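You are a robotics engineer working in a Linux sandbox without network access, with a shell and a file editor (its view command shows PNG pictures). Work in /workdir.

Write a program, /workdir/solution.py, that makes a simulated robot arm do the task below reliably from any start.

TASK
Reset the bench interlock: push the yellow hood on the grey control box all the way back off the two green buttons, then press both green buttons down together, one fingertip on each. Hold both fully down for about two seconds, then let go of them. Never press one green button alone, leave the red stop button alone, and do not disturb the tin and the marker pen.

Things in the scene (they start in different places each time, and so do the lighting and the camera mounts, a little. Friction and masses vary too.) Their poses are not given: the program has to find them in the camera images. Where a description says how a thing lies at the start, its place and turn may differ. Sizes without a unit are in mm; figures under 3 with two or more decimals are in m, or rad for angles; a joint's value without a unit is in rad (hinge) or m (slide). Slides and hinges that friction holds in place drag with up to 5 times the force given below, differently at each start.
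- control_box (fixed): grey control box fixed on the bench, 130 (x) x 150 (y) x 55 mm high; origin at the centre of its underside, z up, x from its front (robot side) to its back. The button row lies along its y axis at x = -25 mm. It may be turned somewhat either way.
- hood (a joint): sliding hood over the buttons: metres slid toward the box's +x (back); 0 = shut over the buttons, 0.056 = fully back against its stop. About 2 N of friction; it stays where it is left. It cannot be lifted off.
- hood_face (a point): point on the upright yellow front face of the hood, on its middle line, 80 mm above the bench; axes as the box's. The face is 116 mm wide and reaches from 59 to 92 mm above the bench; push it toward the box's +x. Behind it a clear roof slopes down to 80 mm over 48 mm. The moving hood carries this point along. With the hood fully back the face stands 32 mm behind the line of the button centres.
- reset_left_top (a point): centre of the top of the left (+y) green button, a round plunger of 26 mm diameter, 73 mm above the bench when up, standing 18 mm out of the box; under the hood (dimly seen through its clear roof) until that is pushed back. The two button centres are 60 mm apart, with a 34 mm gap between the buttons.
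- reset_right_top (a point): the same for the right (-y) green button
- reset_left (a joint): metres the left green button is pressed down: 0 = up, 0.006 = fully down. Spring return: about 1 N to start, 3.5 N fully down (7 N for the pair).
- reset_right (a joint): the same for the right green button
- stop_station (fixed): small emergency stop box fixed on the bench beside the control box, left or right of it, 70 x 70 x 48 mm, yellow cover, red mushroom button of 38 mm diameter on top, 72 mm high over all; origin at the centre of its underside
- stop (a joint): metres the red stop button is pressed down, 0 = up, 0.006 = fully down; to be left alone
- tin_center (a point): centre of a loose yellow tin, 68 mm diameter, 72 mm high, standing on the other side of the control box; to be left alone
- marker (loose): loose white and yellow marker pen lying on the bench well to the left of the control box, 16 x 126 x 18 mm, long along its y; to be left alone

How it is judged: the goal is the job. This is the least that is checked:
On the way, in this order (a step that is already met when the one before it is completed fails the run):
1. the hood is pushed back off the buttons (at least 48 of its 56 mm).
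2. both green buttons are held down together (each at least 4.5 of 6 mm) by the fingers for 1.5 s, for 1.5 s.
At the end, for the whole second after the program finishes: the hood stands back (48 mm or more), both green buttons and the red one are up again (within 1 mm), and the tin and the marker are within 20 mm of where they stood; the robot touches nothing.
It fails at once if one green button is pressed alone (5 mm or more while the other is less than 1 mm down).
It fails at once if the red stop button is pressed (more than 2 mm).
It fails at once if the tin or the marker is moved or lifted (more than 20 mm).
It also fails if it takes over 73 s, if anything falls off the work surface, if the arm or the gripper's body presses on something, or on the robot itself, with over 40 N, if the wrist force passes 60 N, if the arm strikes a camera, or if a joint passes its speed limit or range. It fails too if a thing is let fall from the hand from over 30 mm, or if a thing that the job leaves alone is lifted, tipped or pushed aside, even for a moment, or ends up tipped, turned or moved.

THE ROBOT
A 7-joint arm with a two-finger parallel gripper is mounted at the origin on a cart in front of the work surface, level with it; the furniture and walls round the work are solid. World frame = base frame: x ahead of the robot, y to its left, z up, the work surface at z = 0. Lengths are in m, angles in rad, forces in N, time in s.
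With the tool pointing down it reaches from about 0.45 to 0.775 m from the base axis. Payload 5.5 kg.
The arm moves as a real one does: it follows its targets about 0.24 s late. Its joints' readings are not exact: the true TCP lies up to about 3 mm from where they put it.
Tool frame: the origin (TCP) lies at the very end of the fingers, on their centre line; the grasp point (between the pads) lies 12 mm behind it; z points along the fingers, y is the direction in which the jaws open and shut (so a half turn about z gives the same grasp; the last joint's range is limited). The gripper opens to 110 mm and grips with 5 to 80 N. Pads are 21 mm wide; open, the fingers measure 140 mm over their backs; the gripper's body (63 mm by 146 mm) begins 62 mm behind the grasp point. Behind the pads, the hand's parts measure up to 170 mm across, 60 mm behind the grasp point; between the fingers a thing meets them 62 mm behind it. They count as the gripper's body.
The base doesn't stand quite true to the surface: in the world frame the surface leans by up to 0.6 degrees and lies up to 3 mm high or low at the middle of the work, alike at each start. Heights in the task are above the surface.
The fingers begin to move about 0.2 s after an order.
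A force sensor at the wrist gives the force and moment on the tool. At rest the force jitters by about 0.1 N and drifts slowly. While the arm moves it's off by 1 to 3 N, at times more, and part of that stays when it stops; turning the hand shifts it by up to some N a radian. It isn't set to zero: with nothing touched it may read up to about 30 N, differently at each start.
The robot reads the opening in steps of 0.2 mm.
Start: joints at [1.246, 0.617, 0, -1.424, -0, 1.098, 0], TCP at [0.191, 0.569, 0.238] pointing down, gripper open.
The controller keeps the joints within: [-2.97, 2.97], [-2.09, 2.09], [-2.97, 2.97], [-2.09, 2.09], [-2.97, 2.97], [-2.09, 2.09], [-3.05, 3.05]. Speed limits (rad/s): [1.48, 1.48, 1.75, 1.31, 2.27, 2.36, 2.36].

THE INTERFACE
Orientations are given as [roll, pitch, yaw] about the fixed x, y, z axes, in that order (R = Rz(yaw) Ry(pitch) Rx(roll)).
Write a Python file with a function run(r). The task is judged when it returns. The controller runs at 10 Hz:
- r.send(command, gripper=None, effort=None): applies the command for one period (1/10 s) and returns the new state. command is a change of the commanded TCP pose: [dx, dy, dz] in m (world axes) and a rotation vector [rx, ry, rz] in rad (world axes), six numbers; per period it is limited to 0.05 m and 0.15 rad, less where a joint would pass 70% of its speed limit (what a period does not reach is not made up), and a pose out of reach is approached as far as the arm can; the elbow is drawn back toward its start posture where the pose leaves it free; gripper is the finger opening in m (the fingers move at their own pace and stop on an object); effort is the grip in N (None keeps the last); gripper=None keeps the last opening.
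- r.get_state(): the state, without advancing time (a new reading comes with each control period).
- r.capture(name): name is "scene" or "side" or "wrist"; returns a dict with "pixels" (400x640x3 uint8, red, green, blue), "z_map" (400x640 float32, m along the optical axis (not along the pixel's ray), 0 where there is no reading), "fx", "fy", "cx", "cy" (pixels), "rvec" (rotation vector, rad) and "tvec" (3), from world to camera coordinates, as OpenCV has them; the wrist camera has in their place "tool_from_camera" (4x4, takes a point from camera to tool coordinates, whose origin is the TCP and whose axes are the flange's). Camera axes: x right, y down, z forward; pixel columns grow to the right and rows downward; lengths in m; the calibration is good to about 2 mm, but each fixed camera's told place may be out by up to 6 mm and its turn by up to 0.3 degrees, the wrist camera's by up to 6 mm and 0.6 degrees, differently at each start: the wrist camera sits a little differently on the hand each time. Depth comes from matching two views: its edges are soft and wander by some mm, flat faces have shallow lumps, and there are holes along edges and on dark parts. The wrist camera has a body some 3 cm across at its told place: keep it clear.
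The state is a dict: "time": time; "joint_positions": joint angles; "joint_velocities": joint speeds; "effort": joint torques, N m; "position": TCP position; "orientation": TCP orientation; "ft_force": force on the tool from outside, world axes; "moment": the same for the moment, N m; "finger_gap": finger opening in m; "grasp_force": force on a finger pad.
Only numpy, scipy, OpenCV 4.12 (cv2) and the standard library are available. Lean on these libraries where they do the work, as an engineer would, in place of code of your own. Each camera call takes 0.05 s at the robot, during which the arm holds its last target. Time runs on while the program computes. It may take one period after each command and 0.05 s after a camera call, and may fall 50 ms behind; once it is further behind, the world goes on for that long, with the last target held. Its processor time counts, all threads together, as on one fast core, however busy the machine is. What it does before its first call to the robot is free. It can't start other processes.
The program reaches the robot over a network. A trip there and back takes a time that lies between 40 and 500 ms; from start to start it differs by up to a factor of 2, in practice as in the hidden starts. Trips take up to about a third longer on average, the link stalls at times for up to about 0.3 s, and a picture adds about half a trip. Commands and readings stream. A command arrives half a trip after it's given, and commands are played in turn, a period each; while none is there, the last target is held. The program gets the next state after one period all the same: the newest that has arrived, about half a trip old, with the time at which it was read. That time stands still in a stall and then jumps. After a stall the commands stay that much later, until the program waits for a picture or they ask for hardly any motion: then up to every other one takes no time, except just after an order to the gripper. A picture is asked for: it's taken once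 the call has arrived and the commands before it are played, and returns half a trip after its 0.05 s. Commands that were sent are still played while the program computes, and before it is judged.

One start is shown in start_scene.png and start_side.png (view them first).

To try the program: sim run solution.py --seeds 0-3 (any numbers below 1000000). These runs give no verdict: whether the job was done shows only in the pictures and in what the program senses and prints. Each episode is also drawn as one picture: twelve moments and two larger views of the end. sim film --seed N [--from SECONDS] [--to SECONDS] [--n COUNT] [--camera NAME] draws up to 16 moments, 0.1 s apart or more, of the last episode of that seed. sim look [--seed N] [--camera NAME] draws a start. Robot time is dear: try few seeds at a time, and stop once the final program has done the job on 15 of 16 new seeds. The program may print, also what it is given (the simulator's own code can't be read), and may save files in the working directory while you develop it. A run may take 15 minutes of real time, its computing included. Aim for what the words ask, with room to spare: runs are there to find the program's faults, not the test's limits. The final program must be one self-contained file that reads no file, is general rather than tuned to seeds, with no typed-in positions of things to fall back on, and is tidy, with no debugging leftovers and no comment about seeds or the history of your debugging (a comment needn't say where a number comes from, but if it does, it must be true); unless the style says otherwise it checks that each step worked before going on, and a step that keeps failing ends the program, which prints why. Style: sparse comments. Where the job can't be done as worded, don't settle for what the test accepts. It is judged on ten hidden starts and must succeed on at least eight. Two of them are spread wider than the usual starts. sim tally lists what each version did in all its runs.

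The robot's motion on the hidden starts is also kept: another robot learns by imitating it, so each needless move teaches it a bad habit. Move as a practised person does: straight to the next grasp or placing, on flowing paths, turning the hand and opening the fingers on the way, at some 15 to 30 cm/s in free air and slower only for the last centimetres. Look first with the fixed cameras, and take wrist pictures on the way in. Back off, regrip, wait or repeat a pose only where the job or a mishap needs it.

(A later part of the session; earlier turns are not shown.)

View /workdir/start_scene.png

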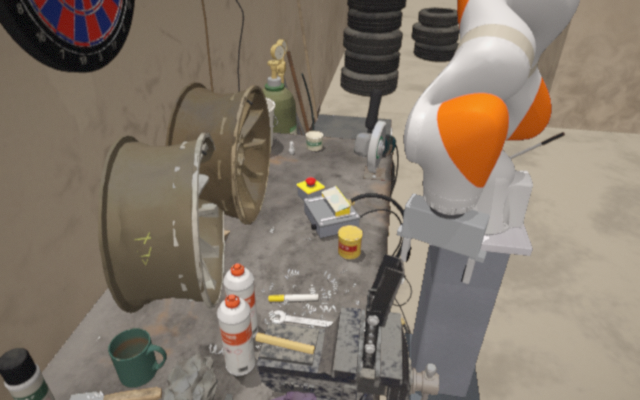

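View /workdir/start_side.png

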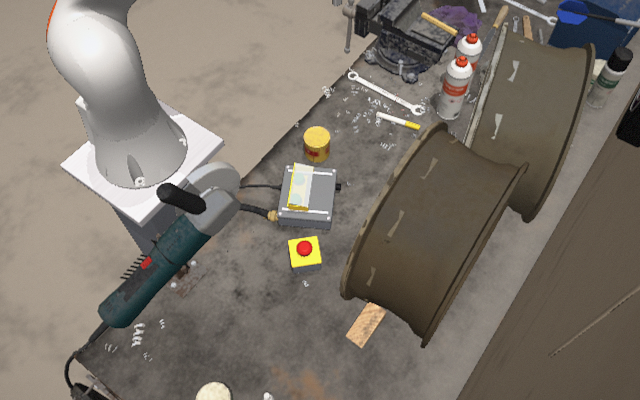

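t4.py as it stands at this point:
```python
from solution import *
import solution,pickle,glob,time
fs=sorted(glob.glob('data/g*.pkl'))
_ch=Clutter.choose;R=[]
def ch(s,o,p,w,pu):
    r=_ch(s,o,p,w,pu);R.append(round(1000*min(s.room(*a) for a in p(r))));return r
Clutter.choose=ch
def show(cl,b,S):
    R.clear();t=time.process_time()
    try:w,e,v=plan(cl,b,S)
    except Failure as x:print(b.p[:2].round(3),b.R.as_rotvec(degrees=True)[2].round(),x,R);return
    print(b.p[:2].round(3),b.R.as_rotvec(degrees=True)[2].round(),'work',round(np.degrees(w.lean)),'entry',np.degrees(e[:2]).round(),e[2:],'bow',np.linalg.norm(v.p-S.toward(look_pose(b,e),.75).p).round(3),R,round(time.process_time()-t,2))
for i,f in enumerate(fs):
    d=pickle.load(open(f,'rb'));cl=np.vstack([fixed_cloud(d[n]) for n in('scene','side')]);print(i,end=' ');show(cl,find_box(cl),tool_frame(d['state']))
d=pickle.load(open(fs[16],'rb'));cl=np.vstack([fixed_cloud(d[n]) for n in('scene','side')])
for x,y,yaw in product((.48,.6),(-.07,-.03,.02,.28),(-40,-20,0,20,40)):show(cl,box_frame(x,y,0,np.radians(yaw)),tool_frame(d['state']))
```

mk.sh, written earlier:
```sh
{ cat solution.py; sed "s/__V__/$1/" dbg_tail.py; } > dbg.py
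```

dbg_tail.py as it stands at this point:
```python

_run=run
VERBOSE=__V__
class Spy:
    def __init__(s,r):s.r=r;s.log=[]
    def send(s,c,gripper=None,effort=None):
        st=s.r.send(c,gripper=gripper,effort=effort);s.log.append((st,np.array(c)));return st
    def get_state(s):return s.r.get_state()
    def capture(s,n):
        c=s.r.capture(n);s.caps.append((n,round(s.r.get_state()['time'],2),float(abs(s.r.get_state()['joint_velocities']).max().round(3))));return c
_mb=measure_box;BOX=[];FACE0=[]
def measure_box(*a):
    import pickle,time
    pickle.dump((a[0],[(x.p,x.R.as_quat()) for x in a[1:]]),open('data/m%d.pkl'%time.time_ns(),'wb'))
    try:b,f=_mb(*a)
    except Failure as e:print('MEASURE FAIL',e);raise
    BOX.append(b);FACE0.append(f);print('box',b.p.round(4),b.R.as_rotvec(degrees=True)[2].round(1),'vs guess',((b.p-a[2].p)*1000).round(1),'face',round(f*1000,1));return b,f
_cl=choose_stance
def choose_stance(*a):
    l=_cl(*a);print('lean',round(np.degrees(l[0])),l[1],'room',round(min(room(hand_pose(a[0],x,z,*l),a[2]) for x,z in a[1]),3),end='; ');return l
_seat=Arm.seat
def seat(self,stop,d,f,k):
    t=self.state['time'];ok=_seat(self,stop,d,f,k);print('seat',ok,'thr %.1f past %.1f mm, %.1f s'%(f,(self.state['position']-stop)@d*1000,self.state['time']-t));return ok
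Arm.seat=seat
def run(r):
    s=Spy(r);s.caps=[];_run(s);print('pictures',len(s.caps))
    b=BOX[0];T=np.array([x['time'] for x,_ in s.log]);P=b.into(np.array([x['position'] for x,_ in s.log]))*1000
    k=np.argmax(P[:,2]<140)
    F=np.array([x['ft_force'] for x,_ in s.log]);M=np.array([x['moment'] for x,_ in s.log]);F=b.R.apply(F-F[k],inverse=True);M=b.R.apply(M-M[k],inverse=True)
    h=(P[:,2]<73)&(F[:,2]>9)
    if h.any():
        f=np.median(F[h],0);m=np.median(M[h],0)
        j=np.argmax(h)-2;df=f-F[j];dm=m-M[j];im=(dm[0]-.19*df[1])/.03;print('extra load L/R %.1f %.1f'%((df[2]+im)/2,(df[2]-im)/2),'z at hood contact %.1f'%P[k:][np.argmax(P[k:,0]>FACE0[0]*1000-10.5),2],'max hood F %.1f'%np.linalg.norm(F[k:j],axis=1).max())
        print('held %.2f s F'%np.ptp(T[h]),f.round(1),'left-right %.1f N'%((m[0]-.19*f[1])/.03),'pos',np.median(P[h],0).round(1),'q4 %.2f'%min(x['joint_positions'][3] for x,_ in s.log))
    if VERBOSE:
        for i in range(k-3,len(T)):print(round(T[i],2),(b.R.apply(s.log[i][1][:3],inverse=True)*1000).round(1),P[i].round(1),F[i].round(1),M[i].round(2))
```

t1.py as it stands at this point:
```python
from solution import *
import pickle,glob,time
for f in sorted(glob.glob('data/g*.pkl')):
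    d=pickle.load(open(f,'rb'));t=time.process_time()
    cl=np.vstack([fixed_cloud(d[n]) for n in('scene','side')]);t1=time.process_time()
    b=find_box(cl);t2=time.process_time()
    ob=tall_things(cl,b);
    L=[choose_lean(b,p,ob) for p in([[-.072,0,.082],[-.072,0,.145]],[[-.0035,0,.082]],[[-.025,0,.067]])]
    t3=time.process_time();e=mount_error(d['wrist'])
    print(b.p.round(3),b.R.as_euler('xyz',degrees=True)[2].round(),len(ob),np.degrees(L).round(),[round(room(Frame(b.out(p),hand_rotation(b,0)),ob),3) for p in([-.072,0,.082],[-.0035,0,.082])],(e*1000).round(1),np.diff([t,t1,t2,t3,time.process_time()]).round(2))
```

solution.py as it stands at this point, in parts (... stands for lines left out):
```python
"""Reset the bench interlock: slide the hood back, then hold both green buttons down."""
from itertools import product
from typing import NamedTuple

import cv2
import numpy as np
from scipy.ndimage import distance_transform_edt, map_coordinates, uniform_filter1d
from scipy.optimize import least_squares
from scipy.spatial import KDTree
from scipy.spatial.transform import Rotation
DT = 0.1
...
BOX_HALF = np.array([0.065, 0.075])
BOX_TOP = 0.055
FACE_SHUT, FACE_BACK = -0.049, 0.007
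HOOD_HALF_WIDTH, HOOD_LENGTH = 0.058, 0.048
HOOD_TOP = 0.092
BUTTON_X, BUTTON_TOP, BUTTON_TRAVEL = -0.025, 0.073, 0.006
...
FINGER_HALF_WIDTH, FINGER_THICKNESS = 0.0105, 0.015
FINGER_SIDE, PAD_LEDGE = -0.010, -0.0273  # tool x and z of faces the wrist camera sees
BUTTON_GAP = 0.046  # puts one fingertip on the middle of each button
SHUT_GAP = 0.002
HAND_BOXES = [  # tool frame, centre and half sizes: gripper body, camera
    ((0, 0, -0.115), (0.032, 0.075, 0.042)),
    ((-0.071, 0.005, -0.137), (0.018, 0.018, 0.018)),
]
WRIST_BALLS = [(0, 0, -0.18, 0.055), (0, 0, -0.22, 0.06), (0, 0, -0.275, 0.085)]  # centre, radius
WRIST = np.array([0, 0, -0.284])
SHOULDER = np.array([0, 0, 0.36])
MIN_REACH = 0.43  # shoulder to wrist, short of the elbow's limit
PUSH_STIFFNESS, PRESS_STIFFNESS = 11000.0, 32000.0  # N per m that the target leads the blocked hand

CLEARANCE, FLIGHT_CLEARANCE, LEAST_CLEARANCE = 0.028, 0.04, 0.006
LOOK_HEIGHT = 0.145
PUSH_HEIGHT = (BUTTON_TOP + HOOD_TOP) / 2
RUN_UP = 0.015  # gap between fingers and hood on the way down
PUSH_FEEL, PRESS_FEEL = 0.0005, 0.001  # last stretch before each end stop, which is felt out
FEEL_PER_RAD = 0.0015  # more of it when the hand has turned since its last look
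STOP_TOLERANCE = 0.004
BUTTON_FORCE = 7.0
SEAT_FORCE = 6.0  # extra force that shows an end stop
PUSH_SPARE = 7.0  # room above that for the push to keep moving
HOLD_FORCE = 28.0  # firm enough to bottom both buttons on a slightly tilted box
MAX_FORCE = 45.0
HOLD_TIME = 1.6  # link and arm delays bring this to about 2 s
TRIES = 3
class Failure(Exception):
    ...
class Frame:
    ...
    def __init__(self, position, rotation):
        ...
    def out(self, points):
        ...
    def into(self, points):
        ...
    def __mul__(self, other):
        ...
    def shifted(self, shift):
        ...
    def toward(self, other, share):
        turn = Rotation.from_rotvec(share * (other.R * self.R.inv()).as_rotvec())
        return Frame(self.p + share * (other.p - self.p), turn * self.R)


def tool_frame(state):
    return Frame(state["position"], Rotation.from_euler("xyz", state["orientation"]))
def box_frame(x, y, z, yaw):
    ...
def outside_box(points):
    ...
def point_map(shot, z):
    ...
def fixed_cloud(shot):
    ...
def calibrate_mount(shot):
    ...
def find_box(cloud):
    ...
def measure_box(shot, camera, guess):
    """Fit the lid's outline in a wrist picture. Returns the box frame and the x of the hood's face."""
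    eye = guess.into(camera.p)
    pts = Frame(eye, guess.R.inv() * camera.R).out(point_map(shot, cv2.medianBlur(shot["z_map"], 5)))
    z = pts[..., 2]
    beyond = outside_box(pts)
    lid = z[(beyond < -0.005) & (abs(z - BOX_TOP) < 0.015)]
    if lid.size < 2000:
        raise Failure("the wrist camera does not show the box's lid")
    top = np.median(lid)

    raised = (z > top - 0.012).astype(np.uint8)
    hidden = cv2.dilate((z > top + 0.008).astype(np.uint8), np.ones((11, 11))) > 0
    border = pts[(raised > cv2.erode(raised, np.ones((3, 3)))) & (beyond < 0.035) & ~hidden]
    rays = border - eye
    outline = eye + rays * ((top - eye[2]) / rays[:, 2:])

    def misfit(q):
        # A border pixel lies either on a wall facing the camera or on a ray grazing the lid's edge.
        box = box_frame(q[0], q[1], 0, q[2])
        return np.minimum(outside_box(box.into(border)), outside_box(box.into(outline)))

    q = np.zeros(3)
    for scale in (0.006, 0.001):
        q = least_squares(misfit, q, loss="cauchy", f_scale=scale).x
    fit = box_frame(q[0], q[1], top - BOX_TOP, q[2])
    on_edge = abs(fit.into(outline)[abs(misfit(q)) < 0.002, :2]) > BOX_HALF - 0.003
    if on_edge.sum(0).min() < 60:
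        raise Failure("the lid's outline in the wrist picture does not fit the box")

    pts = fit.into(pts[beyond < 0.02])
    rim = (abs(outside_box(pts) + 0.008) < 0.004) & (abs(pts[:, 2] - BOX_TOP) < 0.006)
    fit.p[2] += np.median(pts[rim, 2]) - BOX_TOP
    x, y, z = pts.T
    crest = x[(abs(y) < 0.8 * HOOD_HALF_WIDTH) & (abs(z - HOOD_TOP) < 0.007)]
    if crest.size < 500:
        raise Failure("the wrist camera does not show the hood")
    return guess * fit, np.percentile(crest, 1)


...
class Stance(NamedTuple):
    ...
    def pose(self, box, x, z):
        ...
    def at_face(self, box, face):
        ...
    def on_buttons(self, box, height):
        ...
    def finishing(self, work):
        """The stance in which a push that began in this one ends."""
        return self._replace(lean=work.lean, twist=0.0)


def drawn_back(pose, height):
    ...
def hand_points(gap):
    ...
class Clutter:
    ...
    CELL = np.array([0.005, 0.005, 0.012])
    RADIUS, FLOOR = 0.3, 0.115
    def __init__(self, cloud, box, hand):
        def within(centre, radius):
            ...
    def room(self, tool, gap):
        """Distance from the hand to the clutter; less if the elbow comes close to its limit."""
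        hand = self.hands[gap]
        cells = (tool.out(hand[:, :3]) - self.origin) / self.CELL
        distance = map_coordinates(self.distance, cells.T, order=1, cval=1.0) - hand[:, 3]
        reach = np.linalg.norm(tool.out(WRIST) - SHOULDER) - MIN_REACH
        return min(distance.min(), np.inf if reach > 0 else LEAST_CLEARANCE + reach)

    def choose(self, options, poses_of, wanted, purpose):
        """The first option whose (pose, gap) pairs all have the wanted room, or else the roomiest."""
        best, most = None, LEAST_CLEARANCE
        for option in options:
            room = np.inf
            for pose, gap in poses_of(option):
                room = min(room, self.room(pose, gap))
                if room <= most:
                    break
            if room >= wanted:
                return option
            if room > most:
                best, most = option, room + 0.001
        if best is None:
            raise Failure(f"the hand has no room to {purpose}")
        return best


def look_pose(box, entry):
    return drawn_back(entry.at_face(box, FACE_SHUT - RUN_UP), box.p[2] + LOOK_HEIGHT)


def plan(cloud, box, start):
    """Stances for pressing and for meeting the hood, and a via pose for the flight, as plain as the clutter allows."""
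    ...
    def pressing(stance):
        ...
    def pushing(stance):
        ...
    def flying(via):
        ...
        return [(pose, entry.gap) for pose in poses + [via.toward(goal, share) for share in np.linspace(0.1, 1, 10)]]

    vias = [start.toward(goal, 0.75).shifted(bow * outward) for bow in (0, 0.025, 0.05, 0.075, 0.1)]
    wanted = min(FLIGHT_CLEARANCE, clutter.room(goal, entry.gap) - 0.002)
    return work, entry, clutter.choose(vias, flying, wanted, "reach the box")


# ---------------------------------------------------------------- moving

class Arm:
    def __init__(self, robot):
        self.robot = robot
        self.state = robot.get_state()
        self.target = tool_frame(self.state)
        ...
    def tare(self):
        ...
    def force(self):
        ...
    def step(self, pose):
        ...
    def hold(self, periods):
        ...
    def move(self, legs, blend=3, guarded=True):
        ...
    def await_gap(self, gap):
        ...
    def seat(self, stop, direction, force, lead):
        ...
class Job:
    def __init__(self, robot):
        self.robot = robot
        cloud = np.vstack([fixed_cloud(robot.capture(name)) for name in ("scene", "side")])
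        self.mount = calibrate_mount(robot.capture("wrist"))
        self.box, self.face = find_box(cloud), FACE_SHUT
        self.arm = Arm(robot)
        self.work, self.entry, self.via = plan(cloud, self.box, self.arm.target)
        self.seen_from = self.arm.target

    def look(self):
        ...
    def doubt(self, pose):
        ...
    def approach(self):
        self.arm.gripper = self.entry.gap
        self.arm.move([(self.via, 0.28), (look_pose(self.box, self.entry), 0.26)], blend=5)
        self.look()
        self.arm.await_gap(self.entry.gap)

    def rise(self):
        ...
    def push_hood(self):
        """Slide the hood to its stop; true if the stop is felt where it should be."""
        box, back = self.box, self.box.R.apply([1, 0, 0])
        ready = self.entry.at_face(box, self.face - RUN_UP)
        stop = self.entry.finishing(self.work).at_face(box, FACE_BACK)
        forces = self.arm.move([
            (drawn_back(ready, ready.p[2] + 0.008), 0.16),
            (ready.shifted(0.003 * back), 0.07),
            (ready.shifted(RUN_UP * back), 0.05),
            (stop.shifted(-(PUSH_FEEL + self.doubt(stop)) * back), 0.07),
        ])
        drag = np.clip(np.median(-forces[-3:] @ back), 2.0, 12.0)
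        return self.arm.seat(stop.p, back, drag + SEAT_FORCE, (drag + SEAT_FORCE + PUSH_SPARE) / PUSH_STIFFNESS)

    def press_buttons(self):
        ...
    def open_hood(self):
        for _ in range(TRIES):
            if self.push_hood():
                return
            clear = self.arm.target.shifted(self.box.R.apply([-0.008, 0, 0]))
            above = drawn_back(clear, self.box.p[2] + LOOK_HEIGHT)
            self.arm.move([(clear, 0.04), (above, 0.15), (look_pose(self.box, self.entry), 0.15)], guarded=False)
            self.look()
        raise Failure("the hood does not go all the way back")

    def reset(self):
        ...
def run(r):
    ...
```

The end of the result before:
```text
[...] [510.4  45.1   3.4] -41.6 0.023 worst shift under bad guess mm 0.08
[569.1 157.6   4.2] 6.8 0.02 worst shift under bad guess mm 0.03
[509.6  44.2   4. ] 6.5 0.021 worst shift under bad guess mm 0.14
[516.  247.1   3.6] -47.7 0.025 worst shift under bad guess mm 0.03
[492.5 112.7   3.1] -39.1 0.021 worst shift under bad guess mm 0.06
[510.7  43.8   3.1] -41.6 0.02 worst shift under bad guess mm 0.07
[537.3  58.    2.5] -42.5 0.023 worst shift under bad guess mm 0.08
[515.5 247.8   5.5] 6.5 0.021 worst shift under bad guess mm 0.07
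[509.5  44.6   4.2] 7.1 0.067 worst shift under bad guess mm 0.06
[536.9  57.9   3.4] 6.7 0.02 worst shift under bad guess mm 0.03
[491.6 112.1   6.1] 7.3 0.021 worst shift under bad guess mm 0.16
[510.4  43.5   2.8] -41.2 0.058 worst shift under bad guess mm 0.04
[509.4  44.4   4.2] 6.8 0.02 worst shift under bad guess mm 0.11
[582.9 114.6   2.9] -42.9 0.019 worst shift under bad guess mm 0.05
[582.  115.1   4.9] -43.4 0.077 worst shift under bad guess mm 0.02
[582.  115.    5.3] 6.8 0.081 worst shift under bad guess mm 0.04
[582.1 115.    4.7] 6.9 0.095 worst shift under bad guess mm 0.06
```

```bash
cd /workdir; python3 - <<'E'
s=open('solution.py').read()
a=s.index("            if room >= wanted:");b=s.index("        if best is None")
s=s[:a]+'''            if room > most:
                best, most = option, room
                if room >= wanted:
                    break
'''+s[b:]
open('solution.py','w').write(s)
s=open('dbg_tail.py').read()
a=s.index("_cl=");b=s.index("_seat=")
s=s[:a]+'''_cl=plan
def plan(*a):
    w,e,v=_cl(*a);print('work',round(np.degrees(w.lean)),'entry',np.degrees(e[:2]).round(),e[2:],flush=True);return w,e,v
'''+s[b:]
s=s.replace("'z at hood contact %.1f'%P[k:][np.argmax(P[k:,0]>FACE0[0]*1000-10.5),2],","'z at hood contact %.1f'%P[k:][np.argmax(F[k:,0]<-2),2],")
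s=s.replace("h=(P[:,2]<73)&(F[:,2]>9)","h=(P[:,2]<76)&(F[:,2]>11)").replace("k=np.argmax(P[:,2]<140)","k=np.argmax(P[:,2]<138)")
open('dbg_tail.py','w').write(s)
E
cat > t9.py <<'E'
import pickle,glob,cv2,subprocess,numpy as np
fs=sorted(glob.glob('data/g*.pkl'));I=[cv2.resize(pickle.load(open(f,'rb'))['side']['pixels'][...,::-1],(160,100),interpolation=3).astype(float) for f in fs]
for s in (204,205,206,207,208,211,212,213,214,215,216):
    o=subprocess.run(['sim','look','--seed',str(s),'--camera','side'],capture_output=True,text=True).stdout.split()[-1]
    im=cv2.resize(cv2.imread(o),(160,100),interpolation=3);print(s,np.argmax([np.corrcoef(im.ravel(),i.ravel())[0,1] for i in I]),end='; ')
E
python3 t9.py; sh mk.sh 0; sim run dbg.py --seeds 103,106
```

```text
204 22; 205 23; 206 24; 207 25; 208 26; 211 29; 212 30; 213 31; 214 32; 215 33; 216 34; seed 103: stopped at 6.39 s: the program stopped with an error, or used up its computing time (6.39 s, 0.33 s of it while the program computed)
  peaks (forces smoothed over 0.04 s; joint_speed as a share of its limit): {'wrist_N': 1.1, 'joint_speed': 0.34}
  printed:
    work 0 entry [25.  0.] (0.044, 0.002)
    Traceback (most recent call last):
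      File "/workdir/dbg.py", line 544, in run
        b=BOX[0];T=np.array([x['time'] for x,_ in s.log]);P=b.into(np.array([x['position'] for x,_ in s.log]))*1000
          ~~~^^^
    IndexError: list index out of range
    MEASURE FAIL the lid's outline in the wrist picture does not fit the box
    MEASURE FAIL the lid's outline in the wrist picture does not fit the box
    MEASURE FAIL the lid's outline in the wrist picture does not fit the box
    Stopped: the lid's outline in the wrist picture does not fit the box.
    pictures 6
seed 106: ran (19.76 s, 0.36 s of it while the program computed)
  peaks (forces smoothed over 0.04 s; joint_speed as a share of its limit): {'wrist_N': 25.27, 'joint_speed': 0.37}
  printed:
    work 20 entry [ 40. -45.] (-0.044, 0.002)
    box [ 0.4899 -0.0495  0.0035] 19.4 vs guess [ 2.4 -2.   3.5] face -46.5
    seat True thr 14.7 past -1.1 mm, 1.6 s
    seat True thr 13.0 past 1.2 mm, 3.7 s
    box [ 0.488  -0.0475  0.0043] 19.9 vs guess [-1.9  2.   0.8] face 5.6
    Done: hood pushed back, both buttons held and released.
    pictures 5
    extra load L/R 14.2 3.3 z at hood contact 89.1 max hood F 22.8
    held 2.31 s F [-1.5  4.  25.4] left-right 21.7 N pos [-31.   -0.   69.1] q4 -1.79
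seed 103 drawn, picture: /workdir/pics/film_71_103.png
seed 106 drawn, picture: /workdir/pics/film_71_106.png
2 run
```

```bash
cd /workdir; cat > v6.py <<'E'
from solution import *
import pickle,glob,sys
rows=[]
for f in sorted(glob.glob('data/m*.pkl'))[-int(sys.argv[1]):]:
    c,fr=pickle.load(open(f,'rb'));cam,g=[Frame(p,Rotation.from_quat(q)) for p,q in fr]
    P=g.into(cam.out(point_map(c,c['z_map'])))
    h=cv2.applyColorMap(np.clip(np.nan_to_num(P[...,2]-.02)/.08*255,0,255).astype('u1'),cv2.COLORMAP_TURBO)
    rows.append(np.hstack([c['pixels'][...,::-1],h]))
cv2.imwrite('pics/w.png',cv2.resize(np.vstack(rows),None,fx=.8,fy=.8))
E
python3 v6.py 5
```

View /workdir/pics/w.png

View /workdir/pics/film_71_106.png

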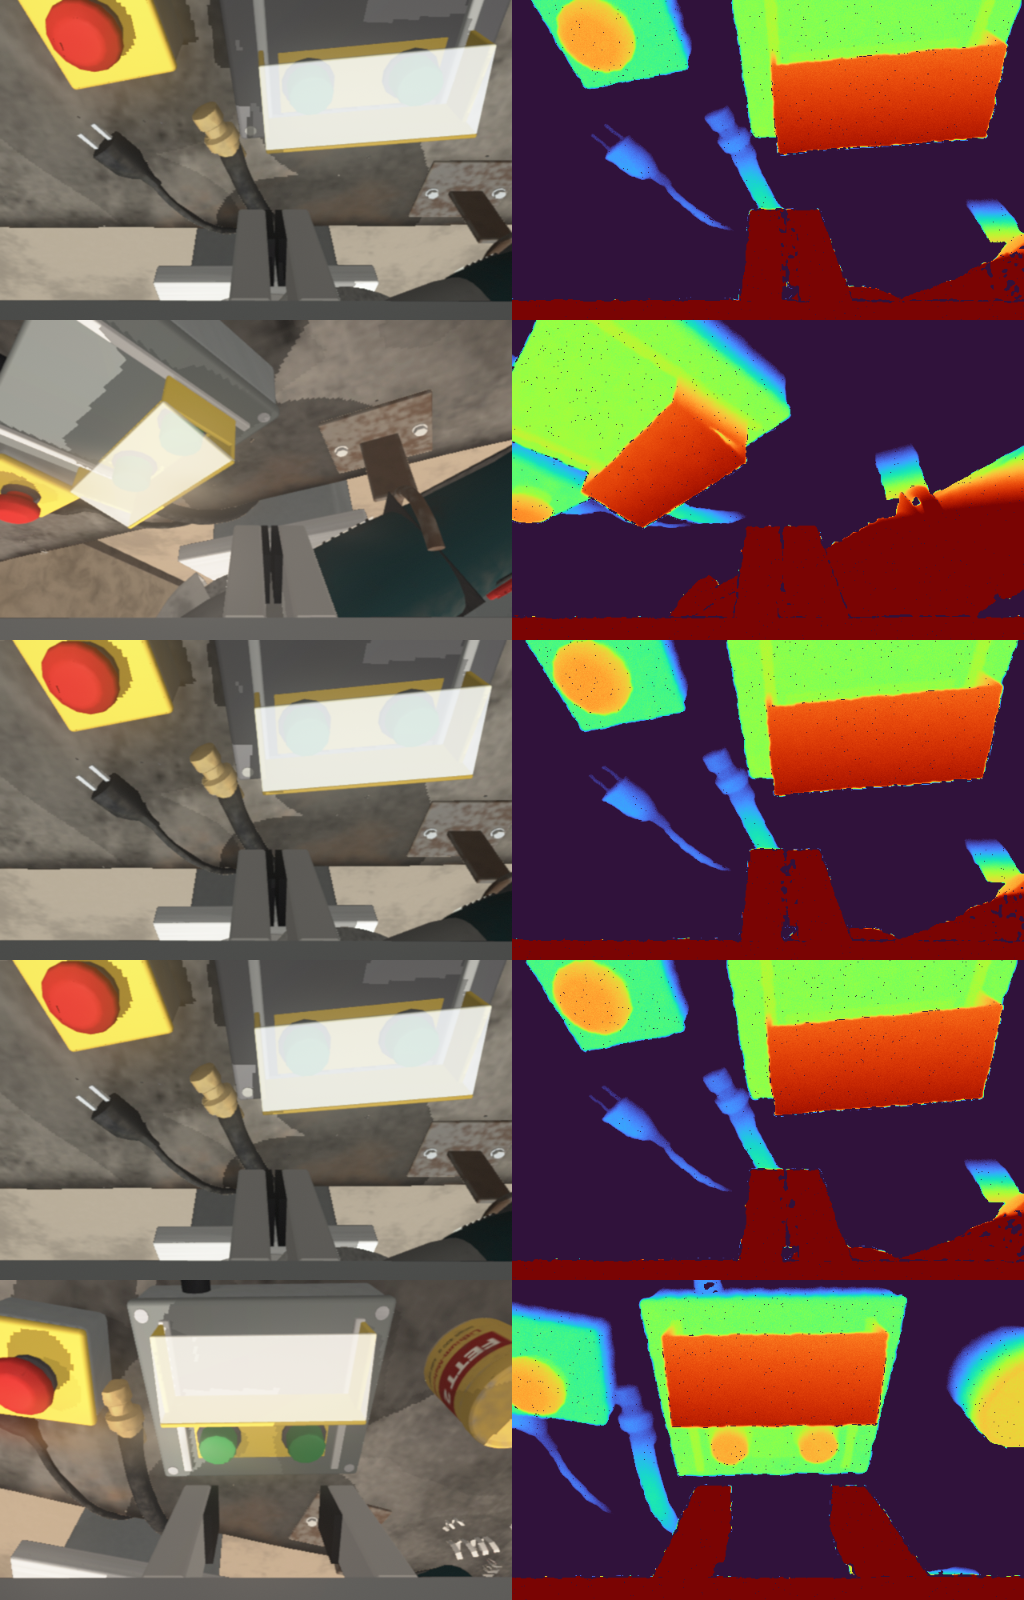

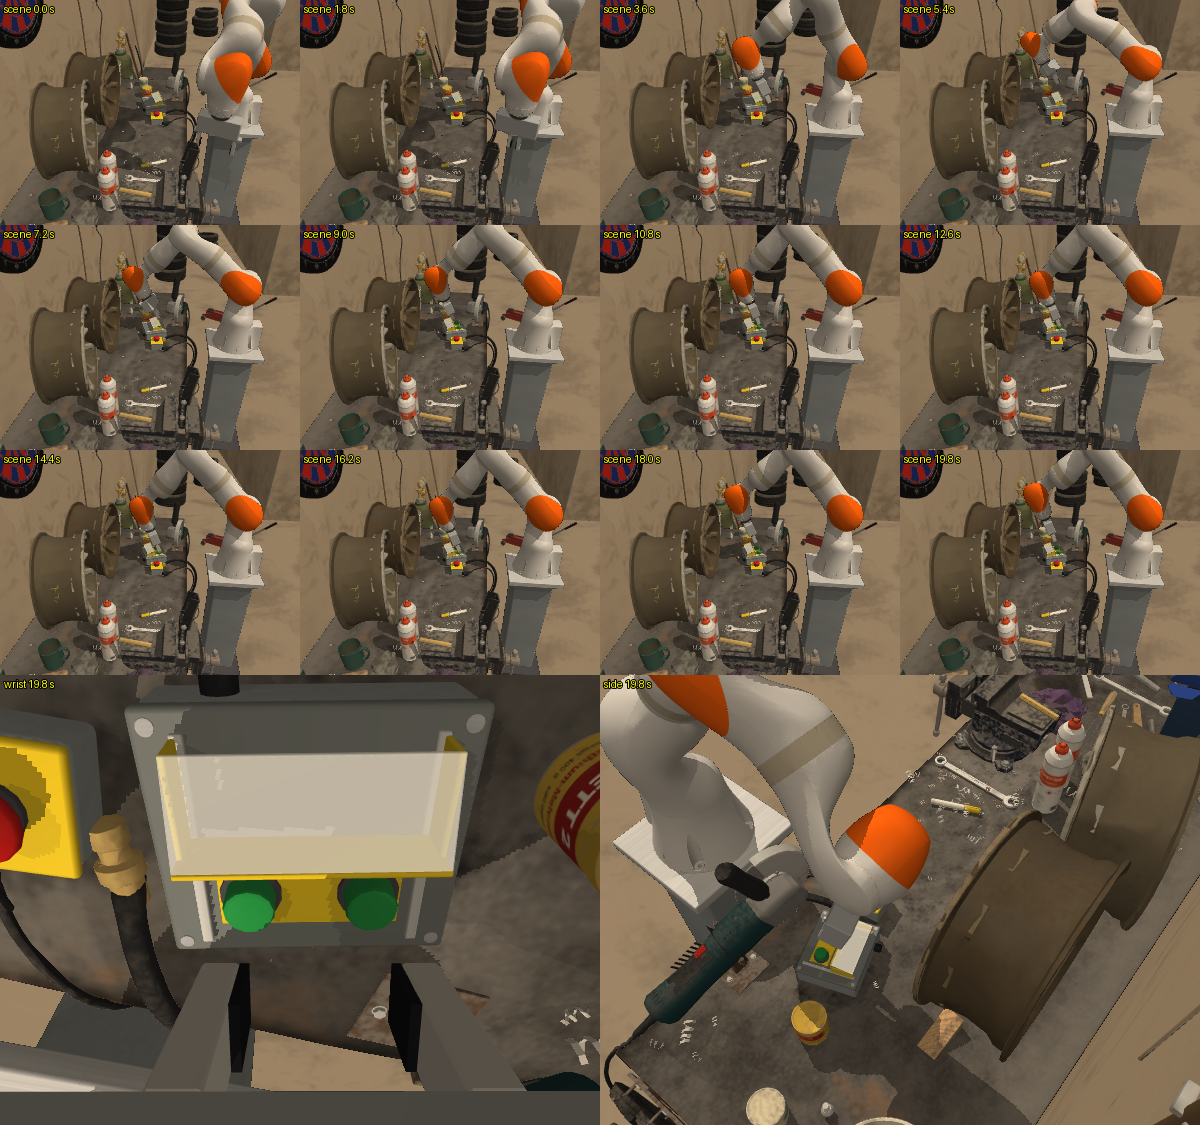

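```bash
cd /workdir; python3 - <<'E'
s=open('solution.py').read()
def rep(a,b):
    global s
    assert a in s,a
    s=s.replace(a,b)
a=s.index("def look_pose");b=s.index("# ---------------------------------------------------------------- moving")
s=s[:a]+'''def shows_lid_end(box, camera, shot):
    """Whether a camera placed like this sees the lid's front edge past the shut hood, or its back edge."""
    x, _, z = box.into(camera.p)
    shadow = (HOOD_TOP - BOX_TOP) * (x - FACE_SHUT) / (z - HOOD_TOP)
    behind = [(BOX_HALF[0] + 0.012, y, BOX_TOP) for y in np.linspace(-BOX_HALF[1], BOX_HALF[1], 10)]
    pts = camera.into(box.out(np.array(behind)))
    framed = (abs(pts[:, :2] / pts[:, 2:]) < (shot["cx"] / shot["fx"], shot["cy"] / shot["fy"])).all(1)
    return shadow < 0.0095 or framed.sum() >= 5


def choose_work_stance(clutter, box):
    def poses(stance):
        down = stance.on_buttons(box, BUTTON_TOP - BUTTON_TRAVEL)
        return down, stance.at_face(box, FACE_BACK), drawn_back(down, LOOK_HEIGHT)

    stances = [Stance(lean) for lean in np.radians(sorted(range(-15, 31, 5), key=abs))]
    return clutter.choose(((s, s.gap, poses(s)) for s in stances), CLEARANCE, "press the buttons")


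def choose_entry_stance(clutter, box, work):
    """In tight places the hood is pushed near one end, with the fingers shut and the hand turned away."""
    def poses(stance):
        ready = stance.at_face(box, FACE_SHUT - RUN_UP)
        yield ready
        yield drawn_back(ready, DROP_HEIGHT)
        yield from stance.at_face(box, FACE_SHUT).way_to(stance.finishing(work).at_face(box, FACE_BACK))

    leans = np.radians(range(0, 41, 5))
    stances = [Stance(lean, 0.0, side) for lean, side in product(leans, (0.0, 0.024, -0.024))]
    stances += [Stance(lean, sign * twist, sign * 0.044, SHUT_GAP)
                for lean, twist, sign in product(leans, np.radians([0, 15, 30, 45]), (1, -1))]
    stances.sort(key=lambda s: s.lean + 0.5 * abs(s.twist) + 6 * abs(s.side) + 0.2 * (s.gap == SHUT_GAP))
    return clutter.choose(((s, s.gap, poses(s)) for s in stances), CLEARANCE, "push the hood")


def choose_lookout(clutter, box, entry, mount, shot):
    """A pose for the wrist picture, as near as may be to the way down to the hood."""
    drop = drawn_back(entry.at_face(box, FACE_SHUT - RUN_UP), DROP_HEIGHT)
    changes = sorted(product(np.arange(0, 0.08, 0.01), np.arange(0, entry.lean + 0.01, np.radians(5))),
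                     key=lambda c: 8 * c[0] + c[1])
    poses = (drawn_back(entry._replace(lean=entry.lean - unlean).at_face(box, FACE_SHUT - RUN_UP + shift), LOOK_HEIGHT)
             for shift, unlean in changes)
    options = ((p, entry.gap, drop.way_to(p)) for p in poses if shows_lid_end(box, p * mount, shot))
    return clutter.choose(options, min(CLEARANCE, clutter.room(drop, entry.gap)), "look at the box")


def choose_via(clutter, start, goal, gap):
    """A via pose that bows the flight outward if the straight line passes too near something."""
    outward = np.r_[goal.p[:2], 0] / np.linalg.norm(goal.p[:2])
    vias = [start.toward(goal, 0.75).shifted(bow * outward) for bow in np.linspace(0, 0.1, 5)]
    options = ((via, gap, chain(start.way_to(via, 12), via.way_to(goal, 10))) for via in vias)
    return clutter.choose(options, min(FLIGHT_CLEARANCE, clutter.room(goal, gap) - 0.002), "reach the box")


'''+s[b:]
rep("import product","import chain, product")
rep('''turn * self.R)
''','''turn * self.R)

    def way_to(self, other, count=4):
        return (self.toward(other, (k + 1) / count) for k in range(count))
''')
rep('''    def choose(self, options, poses_of, wanted, purpose):
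        """The first option whose (pose, gap) pairs all have the wanted room, or else the roomiest."""''','''    def choose(self, options, wanted, purpose):
        """Of (option, finger gap, poses), the first whose poses all have the wanted room, or else the roomiest."""''')
rep("for option in options:","for option, gap, poses in options:");rep("for pose, gap in poses_of(option):","for pose in poses:")
rep("LOOK_HEIGHT = 0.145","LOOK_HEIGHT, DROP_HEIGHT = 0.145, 0.118")
rep("np.ones((11, 11))","np.ones((7, 7))")
a=s.index('        self.mount = calib');b=s.index("    def look(")
s=s[:a]+'''        shot = robot.capture("wrist")
        self.mount = calibrate_mount(shot)
        self.box, self.face = find_box(cloud), FACE_SHUT
        self.arm = Arm(robot)
        self.seen_from = start = self.arm.target

        clutter = Clutter(cloud, self.box, start)
        self.work = choose_work_stance(clutter, self.box)
        self.entry = choose_entry_stance(clutter, self.box, self.work)
        self.lookout = choose_lookout(clutter, self.box, self.entry, self.mount, shot)
        self.via = choose_via(clutter, start, self.lookout, self.entry.gap)

'''+s[b:]
rep("(look_pose(self.box, self.entry), 0.26)","(self.lookout, 0.26)");rep("(look_pose(self.box, self.entry), 0.15)","(self.lookout, 0.15)")
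rep('''            (drawn_back(ready, ready.p[2] + 0.008), 0.16),
''','''            (drawn_back(ready, box.p[2] + DROP_HEIGHT), 0.16),
            (drawn_back(ready, ready.p[2] + 0.008), 0.13),
''')
open('solution.py','w').write(s)
s=open('dbg_tail.py').read()
a=s.index("_cl=");b=s.index("_seat=")
s=s[:a]+'''_ji=Job.__init__
def ji(j,r):
    _ji(j,r);e=j.entry;print('work',round(np.degrees(j.work.lean)),'entry',np.degrees(e[:2]).round(),e[2:],'look',j.box.into(j.lookout.p).round(3))
Job.__init__=ji
'''+s[b:]
s=s.replace("    b=BOX[0];","    if not BOX:return\n    b=BOX[0];")
open('dbg_tail.py','w').write(s)
E
cat > t4.py <<'E'
from solution import *
import solution,pickle,glob,time
fs=sorted(glob.glob('data/g*.pkl'))
_ch=Clutter.choose;R=[]
def ch(s,o,w,pu):
    o=[(a,g,list(p)) for a,g,p in o];r=_ch(s,o,w,pu);R.append([round(1000*min(s.room(x,g) for x in p)) for a,g,p in o if a is r][0]);return r
Clutter.choose=ch
def show(cl,b,d):
    R.clear();S=tool_frame(d['state'])
    try:
        c=Clutter(cl,b,S);w=choose_work_stance(c,b);e=choose_entry_stance(c,b,w);L=choose_lookout(c,b,e,calibrate_mount(d['wrist']),d['wrist']);v=choose_via(c,S,L,e.gap)
    except Failure as x:print(b.p[:2].round(3),b.R.as_rotvec(degrees=True)[2].round(),x,R);return
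    print(b.p[:2].round(3),b.R.as_rotvec(degrees=True)[2].round(),'work',round(np.degrees(w.lean)),'entry',np.degrees(e[:2]).round(),e[2:],'look',(b.into(L.p)[:2]*1000).round(),round(np.degrees(np.arccos(-L.R.as_matrix()[2,2]+-1e-12))),'bow',np.linalg.norm(v.p-S.toward(L,.75).p).round(3),R)
for i,f in enumerate(fs):
    d=pickle.load(open(f,'rb'));cl=np.vstack([fixed_cloud(d[n]) for n in('scene','side')]);print(i,end=' ');show(cl,find_box(cl),d)
d=pickle.load(open(fs[16],'rb'));cl=np.vstack([fixed_cloud(d[n]) for n in('scene','side')])
for x,y,yaw in product((.48,.51),(-.05,-.02,.02,.05),(-25,0,25)):show(cl,box_frame(x,y,0,np.radians(yaw)),d)
E
python3 t4.py
```

```text
0 [0.498 0.128] 20.0 work 0 entry [0. 0.] (0.0, 0.046) look [-74.   0.] 0 bow 0.0 [90, 48, 49, 55]
1 [0.512 0.057] 5.0 work 0 entry [10.  0.] (0.024, 0.046) look [-15.  24.] 10 bow 0.0 [47, 29, 47, 75]
2 [0.473 0.093] -10.0 work 0 entry [5. 0.] (0.024, 0.046) look [-20.  24.] 5 bow 0.0 [46, 41, 50, 73]
3 [0.572 0.158] 0.0 work 0 entry [0. 0.] (0.0, 0.046) look [-75.   0.] 0 bow 0.0 [45, 45, 116, 116]
4 [0.562 0.123] 5.0 work 0 entry [0. 0.] (0.0, 0.046) look [-75.   0.] 0 bow 0.0 [57, 57, 93, 97]
5 [0.488 0.098] -10.0 work 0 entry [5. 0.] (0.0, 0.046) look [-74.   0.] 0 bow 0.025 [63, 30, 32, 33]
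6 [0.492 0.113] -10.0 work 0 entry [0. 0.] (0.0, 0.046) look [-74.  -0.] 0 bow 0.0 [73, 41, 42, 47]
7 [0.582 0.118] 5.0 work 0 entry [0. 0.] (0.0, 0.046) look [-75.   0.] 0 bow 0.0 [29, 29, 94, 98]
8 [0.538 0.057] -15.0 work 0 entry [0. 0.] (0.0, 0.046) look [-34.  -0.] 0 bow 0.0 [69, 46, 51, 70]
9 [0.508 0.113] -10.0 work 0 entry [0. 0.] (0.0, 0.046) look [-74.  -0.] 0 bow 0.0 [80, 51, 51, 51]
10 [0.498 0.098] -10.0 work 0 entry [5. 0.] (0.0, 0.046) look [-74.   0.] 0 bow 0.0 [64, 31, 31, 31]
11 [0.518 0.118] 45.0 work 0 entry [0. 0.] (0.0, 0.046) look [-74.   0.] 0 bow 0.0 [97, 74, 77, 79]
12 [0.548 0.103] 0.0 work 0 entry [0. 0.] (0.0, 0.046) look [-75.   0.] 0 bow 0.0 [65, 65, 69, 73]
13 [0.478 0.277] 0.0 work 0 entry [0. 0.] (0.0, 0.046) look [-75.   0.] 0 bow 0.0 [125, 125, 177, 179]
14 [0.518 0.273] -5.0 work 0 entry [0. 0.] (0.0, 0.046) look [-75.   0.] 0 bow 0.0 [82, 82, 150, 150]
15 [0.508 0.247] 25.0 work 0 entry [0. 0.] (0.0, 0.046) look [-74.  -0.] 0 bow 0.0 [97, 97, 144, 144]
16 [ 0.488 -0.047] 20.0 work 20 entry [ 40. -45.] (-0.044, 0.002) look [-34. -77.] 40 bow 0.025 [33, 27, 49, 29]
17 [ 0.512 -0.037] 0.0 work 0 entry [25.  0.] (0.044, 0.002) look [-1. 44.] 15 bow 0.0 [38, 29, 33, 33]
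18 [0.508 0.172] -20.0 work 0 entry [0. 0.] (0.0, 0.046) look [-74.  -0.] 0 bow 0.0 [102, 102, 116, 119]
19 [0.458 0.138] 25.0 work 0 entry [10.  0.] (0.0, 0.046) look [-15.  -0.] 10 bow 0.0 [80, 42, 62, 105]
20 [0.488 0.133] 0.0 work 0 entry [0. 0.] (0.0, 0.046) look [-75.   0.] 0 bow 0.0 [81, 41, 45, 51]
21 [0.578 0.068] 10.0 work 0 entry [0. 0.] (0.0, 0.046) look [-74.  -0.] 0 bow 0.0 [41, 41, 71, 73]
22 [0.548 0.192] 0.0 work 0 entry [0. 0.] (0.0, 0.046) look [-75.   0.] 0 bow 0.0 [60, 60, 130, 131]
23 [0.492 0.003] -15.0 work 20 entry [10. 30.] (0.044, 0.002) look [-77.  47.] 5 bow 0.0 [29, 29, 37, 37]
24 [0.518 0.052] 5.0 work 0 entry [0. 0.] (0.024, 0.046) look [-75.  24.] 0 bow 0.0 [58, 31, 37, 41]
25 [ 0.503 -0.007] -5.0 work 0 entry [10. 30.] (0.044, 0.002) look [-77.  47.] 5 bow 0.0 [29, 30, 36, 37]
26 [0.468 0.247] 25.0 work 0 entry [0. 0.] (0.0, 0.046) look [-74.  -0.] 0 bow 0.0 [142, 123, 123, 126]
27 [0.538 0.148] -25.0 work 0 entry [0. 0.] (0.0, 0.046) look [-74.   0.] 0 bow 0.0 [78, 78, 117, 120]
28 [0.498 0.093] -15.0 work 0 entry [0. 0.] (0.0, 0.046) look [-34.  -0.] 0 bow 0.0 [63, 30, 40, 64]
29 [0.498 0.088] 0.0 work 0 entry [0. 0.] (0.0, 0.046) look [-75.   0.] 0 bow 0.025 [59, 30, 30, 33]
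30 [ 0.518 -0.002] 5.0 work 0 entry [25.  0.] (0.0, 0.046) look [-11.   0.] 15 bow 0.0 [47, 28, 40, 42]
31 [0.538 0.243] 0.0 work 0 entry [0. 0.] (0.0, 0.046) look [-75.   0.] 0 bow 0.0 [70, 70, 140, 140]
32 [0.532 0.142] 10.0 work 0 entry [0. 0.] (0.0, 0.046) look [-74.   0.] 0 bow 0.0 [80, 80, 89, 91]
33 [ 0.478 -0.047] -5.0 work 25 entry [40. 45.] (0.044, 0.002) look [-28.  72.] 35 bow 0.0 [33, 22, 41, 41]
34 [0.542 0.093] -15.0 work 0 entry [0. 0.] (0.0, 0.046) look [-74.  -0.] 0 bow 0.0 [66, 66, 74, 77]
35 [0.562 0.047] 5.0 work 0 entry [0. 0.] (0.0, 0.046) look [-75.   0.] 0 bow 0.0 [46, 46, 55, 57]
36 [0.568 0.202] 0.0 work 0 entry [0. 0.] (0.0, 0.046) look [-75.   0.] 0 bow 0.0 [40, 40, 111, 111]
37 [0.468 0.113] 20.0 work 0 entry [15.  0.] (0.0, 0.046) look [-1. -0.] 15 bow 0.0 [58, 32, 59, 80]
38 [ 0.568 -0.047] 20.0 work 0 entry [0. 0.] (0.0, 0.046) look [-74.   0.] 0 bow 0.0 [50, 39, 41, 44]
39 [0.532 0.152] 20.0 work 0 entry [0. 0.] (0.0, 0.046) look [-74.   0.] 0 bow 0.0 [80, 80, 97, 99]
40 [0.503 0.083] 25.0 work 0 entry [0. 0.] (0.0, 0.046) look [-35.   0.] 0 bow 0.0 [82, 33, 44, 77]
41 [0.558 0.162] 15.0 work 0 entry [0. 0.] (0.0, 0.046) look [-74.  -0.] 0 bow 0.0 [54, 54, 116, 121]
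[ 0.48 -0.05] -25.0 the hand has no room to push the hood [28]
[ 0.48 -0.05] 0.0 work 20 entry [40. 45.] (0.044, 0.002) look [-24.  77.] 40 bow 0.0 [29, 22, 34, 34]
[ 0.48 -0.05] 25.0 work 25 entry [ 30. -45.] (-0.044, 0.002) look [-42. -67.] 30 bow 0.075 [28, 23, 41, 41]
[ 0.48 -0.02] -25.0 the hand has no room to push the hood [18]
[ 0.48 -0.02] 0.0 work 20 entry [25. 45.] (0.044, 0.002) look [-36.  63.] 25 bow 0.0 [29, 31, 45, 74]
[ 0.48 -0.02] 25.0 work 20 entry [ 40. -45.] (-0.044, 0.002) look [-34. -77.] 40 bow 0.0 [34, 20, 40, 22]
[0.48 0.02] -25.0 work 30 entry [10.  0.] (0.024, 0.046) look [-5. 24.] 10 bow 0.0 [12, 10, 28, 44]
[0.48 0.02] 0.0 work 20 entry [10. 30.] (0.044, 0.002) look [-77.  47.] 5 bow 0.025 [29, 31, 36, 38]
[0.48 0.02] 25.0 work 0 entry [30. 15.] (0.044, 0.002) look [-0. 53.] 30 bow 0.0 [28, 29, 52, 52]
[0.48 0.05] -25.0 work 0 entry [0. 0.] (0.024, 0.046) look [-75.  24.] 0 bow 0.0 [32, 30, 31, 34]
[0.48 0.05] 0.0 work 15 entry [20.  0.] (0.024, 0.046) look [ 4. 24.] 20 bow 0.0 [30, 30, 37, 37]
[0.48 0.05] 25.0 work 0 entry [30.  0.] (0.0, 0.046) look [4. 0.] 20 bow 0.0 [42, 28, 46, 46]
[ 0.51 -0.05] -25.0 work 10 entry [ 0. 45.] (0.044, 0.002) look [-83.  44.] 0 bow 0.025 [28, 29, 30, 34]
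[ 0.51 -0.05] 0.0 work 5 entry [30. 15.] (0.044, 0.002) look [-10.  50.] 20 bow 0.0 [37, 30, 30, 30]
[ 0.51 -0.05] 25.0 work 5 entry [ 15. -30.] (-0.044, 0.002) look [-77. -47.] 5 bow 0.1 [28, 33, 31, 31]
[ 0.51 -0.02] -25.0 work 15 entry [0. 0.] (0.044, 0.002) look [-74.  44.] 0 bow 0.025 [29, 28, 30, 35]
[ 0.51 -0.02] 0.0 work 0 entry [ 5. 45.] (0.044, 0.002) look [-79.  48.] 5 bow 0.0 [32, 28, 32, 37]
[ 0.51 -0.02] 25.0 work 0 entry [ 15. -30.] (-0.044, 0.002) look [-77. -47.] 5 bow 0.075 [31, 30, 28, 28]
[0.51 0.02] -25.0 work 15 entry [0. 0.] (0.024, 0.046) look [-75.  24.] 0 bow 0.0 [29, 30, 31, 33]
[0.51 0.02] 0.0 work 0 entry [10.  0.] (0.044, 0.002) look [-75.  44.] 0 bow 0.025 [38, 28, 31, 31]
[0.51 0.02] 25.0 work 0 entry [20.  0.] (0.0, 0.046) look [-1. -0.] 15 bow 0.0 [48, 31, 42, 42]
[0.51 0.05] -25.0 work 0 entry [5. 0.] (0.0, 0.046) look [-74.   0.] 0 bow 0.0 [49, 29, 28, 28]
[0.51 0.05] 0.0 work 0 entry [0. 0.] (0.024, 0.046) look [-75.  24.] 0 bow 0.0 [43, 32, 33, 37]
[0.51 0.05] 25.0 work 0 entry [10.  0.] (0.0, 0.046) look [-5.  0.] 10 bow 0.0 [68, 31, 55, 67]
```

```bash
cd /workdir; sed -i 's/shadow < 0.0095/shadow < 0.0105/' solution.py; cat > t10.py <<'E'
from solution import *
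import pickle,glob
d=pickle.load(open(sorted(glob.glob('data/g*.pkl'))[16],'rb'));cl=np.vstack([fixed_cloud(d[n]) for n in('scene','side')])
for y in(-.05,-.02,.02):
  b=box_frame(.48,y,0,np.radians(-25));c=Clutter(cl,b,tool_frame(d['state']));w=choose_work_stance(c,b);print(np.degrees(w.lean))
  for l,t in((10,45),(20,45),(10,60),(20,60)):
    s=Stance(*np.radians([l,t]),.044,SHUT_GAP);r=s.at_face(b,FACE_SHUT-RUN_UP)
    print(l,t,[round(1000*c.room(p,s.gap)) for p in(r,drawn_back(r,DROP_HEIGHT),*s.at_face(b,FACE_SHUT).way_to(s.finishing(w).at_face(b,FACE_BACK)))],[round(1000*c.room(s.finishing(Stance(np.radians(k))).at_face(b,FACE_BACK),s.gap)) for k in(0,10,15,20,25)])
E
python3 t10.py
```

```text
29.999999999999996
10 45 [13, 20, 32, 42, 30, 5] [24, 35, 41, 43, 23]
20 45 [26, 39, 42, 36, 20, 5] [24, 35, 41, 43, 23]
10 60 [29, 35, 41, 48, 28, 5] [24, 35, 41, 43, 23]
20 60 [42, 54, 51, 35, 18, 5] [24, 35, 41, 43, 23]
29.999999999999996
10 45 [28, 34, 36, 41, 26, 4] [23, 31, 36, 40, 22]
20 45 [40, 51, 46, 37, 16, 4] [23, 31, 36, 40, 22]
10 60 [45, 52, 51, 51, 24, 4] [23, 31, 36, 40, 22]
20 60 [58, 71, 61, 38, 13, 4] [23, 31, 36, 40, 22]
29.999999999999996
10 45 [62, 66, 60, 57, 28, -1] [53, 55, 57, 38, 17]
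20 45 [71, 81, 62, 36, 18, -1] [53, 55, 57, 38, 17]
10 60 [75, 81, 71, 56, 26, -1] [53, 55, 57, 38, 17]
20 60 [88, 99, 65, 35, 15, -1] [53, 55, 57, 38, 17]
```

```bash
cd /workdir; sed -i 's/self._replace(lean=work.lean, twist=0.0)/self._replace(lean=min(work.lean, np.radians(20)), twist=0.0)/; s/return down, stance.at_face(box, FACE_BACK)/return down, stance.finishing(stance).at_face(box, FACE_BACK)/; s/\[0, 15, 30, 45\]/[0, 15, 30, 45, 60]/' solution.py; python3 t4.py | awk 'NR>42 || /^(8|16|17|23|25|28|33|40) /'; sh mk.sh 0; sim run dbg.py --seeds 103,215,205,201 | grep -v -e printed -e drawn
```

```text
8 [0.538 0.057] -15.0 work 0 entry [0. 0.] (0.0, 0.046) look [-74.  -0.] 0 bow 0.0 [69, 46, 49, 53]
16 [ 0.488 -0.047] 20.0 work 20 entry [ 40. -45.] (-0.044, 0.002) look [-34. -77.] 40 bow 0.025 [33, 27, 49, 29]
17 [ 0.512 -0.037] 0.0 work 0 entry [25.  0.] (0.044, 0.002) look [-1. 44.] 15 bow 0.0 [38, 29, 33, 33]
23 [0.492 0.003] -15.0 work 20 entry [10. 30.] (0.044, 0.002) look [-77.  47.] 5 bow 0.0 [29, 29, 37, 37]
25 [ 0.503 -0.007] -5.0 work 0 entry [10. 30.] (0.044, 0.002) look [-77.  47.] 5 bow 0.0 [29, 30, 36, 37]
28 [0.498 0.093] -15.0 work 0 entry [0. 0.] (0.0, 0.046) look [-74.  -0.] 0 bow 0.0 [63, 30, 34, 37]
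33 [ 0.478 -0.047] -5.0 work 25 entry [40. 45.] (0.044, 0.002) look [-28.  72.] 35 bow 0.0 [33, 22, 41, 41]
40 [0.503 0.083] 25.0 work 0 entry [0. 0.] (0.0, 0.046) look [-74.  -0.] 0 bow 0.025 [82, 33, 34, 39]
[ 0.48 -0.05] -25.0 work 30 entry [10. 60.] (0.044, 0.002) look [-79.  53.] 10 bow 0.0 [28, 29, 38, 46]
[ 0.48 -0.05] 0.0 work 20 entry [40. 45.] (0.044, 0.002) look [-24.  77.] 40 bow 0.0 [29, 22, 34, 34]
[ 0.48 -0.05] 25.0 work 25 entry [ 40. -45.] (-0.044, 0.002) look [-34. -77.] 40 bow 0.025 [28, 28, 50, 27]
[ 0.48 -0.02] -25.0 work 30 entry [ 5. 60.] (0.044, 0.002) look [-81.  49.] 5 bow 0.0 [18, 39, 44, 51]
[ 0.48 -0.02] 0.0 work 20 entry [25. 45.] (0.044, 0.002) look [-73.  55.] 15 bow 0.0 [29, 31, 36, 38]
[ 0.48 -0.02] 25.0 work 20 entry [ 40. -45.] (-0.044, 0.002) look [-34. -77.] 40 bow 0.0 [34, 20, 40, 22]
[0.48 0.02] -25.0 work 30 entry [30.  0.] (0.024, 0.046) look [ 4. 24.] 20 bow 0.0 [12, 30, 36, 41]
[0.48 0.02] 0.0 work 20 entry [10. 30.] (0.044, 0.002) look [-77.  47.] 5 bow 0.025 [29, 31, 36, 38]
[0.48 0.02] 25.0 work 0 entry [30. 15.] (0.044, 0.002) look [-0. 53.] 30 bow 0.0 [28, 29, 52, 52]
[0.48 0.05] -25.0 work 0 entry [0. 0.] (0.024, 0.046) look [-75.  24.] 0 bow 0.0 [32, 30, 31, 34]
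[0.48 0.05] 0.0 work 15 entry [20.  0.] (0.024, 0.046) look [ 4. 24.] 20 bow 0.0 [30, 30, 37, 37]
[0.48 0.05] 25.0 work 0 entry [30.  0.] (0.0, 0.046) look [4. 0.] 20 bow 0.0 [42, 28, 46, 46]
[ 0.51 -0.05] -25.0 work 10 entry [ 0. 45.] (0.044, 0.002) look [-83.  44.] 0 bow 0.025 [28, 29, 30, 34]
[ 0.51 -0.05] 0.0 work 5 entry [30. 15.] (0.044, 0.002) look [-10.  50.] 20 bow 0.0 [37, 30, 30, 30]
[ 0.51 -0.05] 25.0 work 5 entry [ 15. -30.] (-0.044, 0.002) look [-77. -47.] 5 bow 0.1 [28, 33, 31, 31]
[ 0.51 -0.02] -25.0 work 15 entry [0. 0.] (0.044, 0.002) look [-74.  44.] 0 bow 0.025 [29, 28, 30, 35]
[ 0.51 -0.02] 0.0 work 0 entry [ 5. 45.] (0.044, 0.002) look [-79.  48.] 5 bow 0.0 [32, 28, 32, 37]
[ 0.51 -0.02] 25.0 work 0 entry [ 15. -30.] (-0.044, 0.002) look [-77. -47.] 5 bow 0.075 [31, 30, 28, 28]
[0.51 0.02] -25.0 work 15 entry [0. 0.] (0.024, 0.046) look [-75.  24.] 0 bow 0.0 [29, 30, 31, 33]
[0.51 0.02] 0.0 work 0 entry [10.  0.] (0.044, 0.002) look [-75.  44.] 0 bow 0.025 [38, 28, 31, 31]
[0.51 0.02] 25.0 work 0 entry [20.  0.] (0.0, 0.046) look [-1. -0.] 15 bow 0.0 [48, 31, 42, 42]
[0.51 0.05] -25.0 work 0 entry [5. 0.] (0.0, 0.046) look [-74.   0.] 0 bow 0.0 [49, 29, 28, 28]
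[0.51 0.05] 0.0 work 0 entry [0. 0.] (0.024, 0.046) look [-75.  24.] 0 bow 0.0 [43, 32, 33, 37]
[0.51 0.05] 25.0 work 0 entry [10.  0.] (0.0, 0.046) look [-5.  0.] 10 bow 0.0 [68, 31, 55, 67]
seed 103: ran (18.7 s, 0.33 s of it while the program computed)
  peaks (forces smoothed over 0.04 s; joint_speed as a share of its limit): {'wrist_N': 37.71, 'joint_speed': 0.34}
    work 0 entry [25.  0.] (0.044, 0.002) look [-0.001  0.044  0.145]
    box [ 0.5181 -0.043   0.002 ] 5.5 vs guess [ 5.6 -5.5  2. ] face -49.9
    seat True thr 13.8 past -0.3 mm, 2.8 s
    seat True thr 13.0 past -0.5 mm, 1.6 s
    box [ 0.5171 -0.0429  0.0035] 5.8 vs guess [-1.   0.2  1.5] face 6.6
    Done: hood pushed back, both buttons held and released.
    pictures 5
    extra load L/R 22.6 7.4 z at hood contact 86.8 max hood F 20.2
    held 2.22 s F [-8.7  1.6 36.8] left-right 14.4 N pos [-24.9   0.   67.3] q4 -1.85
seed 215: ran (20.45 s, 0.37 s of it while the program computed)
  peaks (forces smoothed over 0.04 s; joint_speed as a share of its limit): {'wrist_N': 23.87, 'joint_speed': 0.27}
    work 25 entry [40. 45.] (0.044, 0.002) look [-0.028  0.072  0.145]
    box [ 0.4759 -0.0545  0.0014] -5.8 vs guess [-1.6 -7.   1.4] face -49.9
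    seat True thr 11.2 past 0.8 mm, 3.2 s
    seat True thr 13.0 past -1.0 mm, 2.7 s
    box [ 0.4765 -0.0529  0.0039] -5.6 vs guess [0.6 1.7 2.6] face 5.5
    Done: hood pushed back, both buttons held and released.
    pictures 5
    extra load L/R 12.7 1.6 z at hood contact 89.3 max hood F 15.3
    held 2.33 s F [ 0.8 -2.2 23.8] left-right 2.2 N pos [-31.    0.   72.2] q4 -1.72
seed 205: ran (17.48 s, 0.34 s of it while the program computed)
  peaks (forces smoothed over 0.04 s; joint_speed as a share of its limit): {'wrist_N': 25.03, 'joint_speed': 0.38}
    work 20 entry [10. 30.] (0.044, 0.002) look [-0.077  0.047  0.145]
    box [ 0.4952 -0.0026  0.0024] -13.4 vs guess [ 2.7 -5.1  2.4] face -45.7
    seat True thr 10.4 past 0.2 mm, 1.9 s
    seat True thr 13.0 past -0.1 mm, 2.2 s
    box [ 0.4963 -0.0022  0.0054] -13.4 vs guess [1.1 0.3 3. ] face 5.7
    Done: hood pushed back, both buttons held and released.
    pictures 5
    extra load L/R 11.3 3.6 z at hood contact 85.5 max hood F 15.7
    held 2.00 s F [-2.2 -2.  23.5] left-right 11.5 N pos [-31.   -0.   70.4] q4 -1.99
seed 201: ran (17.86 s, 0.38 s of it while the program computed)
  peaks (forces smoothed over 0.04 s; joint_speed as a share of its limit): {'wrist_N': 24.95, 'joint_speed': 0.35}
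    work 0 entry [0. 0.] (0.0, 0.046) look [-0.074 -0.     0.145]
    box [0.5777 0.0589 0.0026] 5.5 vs guess [ 0.2 -8.6  2.6] face -46.7
    seat True thr 8.9 past -0.3 mm, 1.6 s
    seat True thr 13.0 past -0.3 mm, 2.9 s
    box [0.5769 0.0595 0.004 ] 5.3 vs guess [-0.8  0.6  1.4] face 6.8
    Done: hood pushed back, both buttons held and released.
    pictures 5
    extra load L/R 13.9 1.2 z at hood contact 83.5 max hood F 20.4
    held 2.40 s F [-2.4 -1.3 24.5] left-right 18.3 N pos [-24.5  -0.   67.1] q4 -1.92
4 run
```

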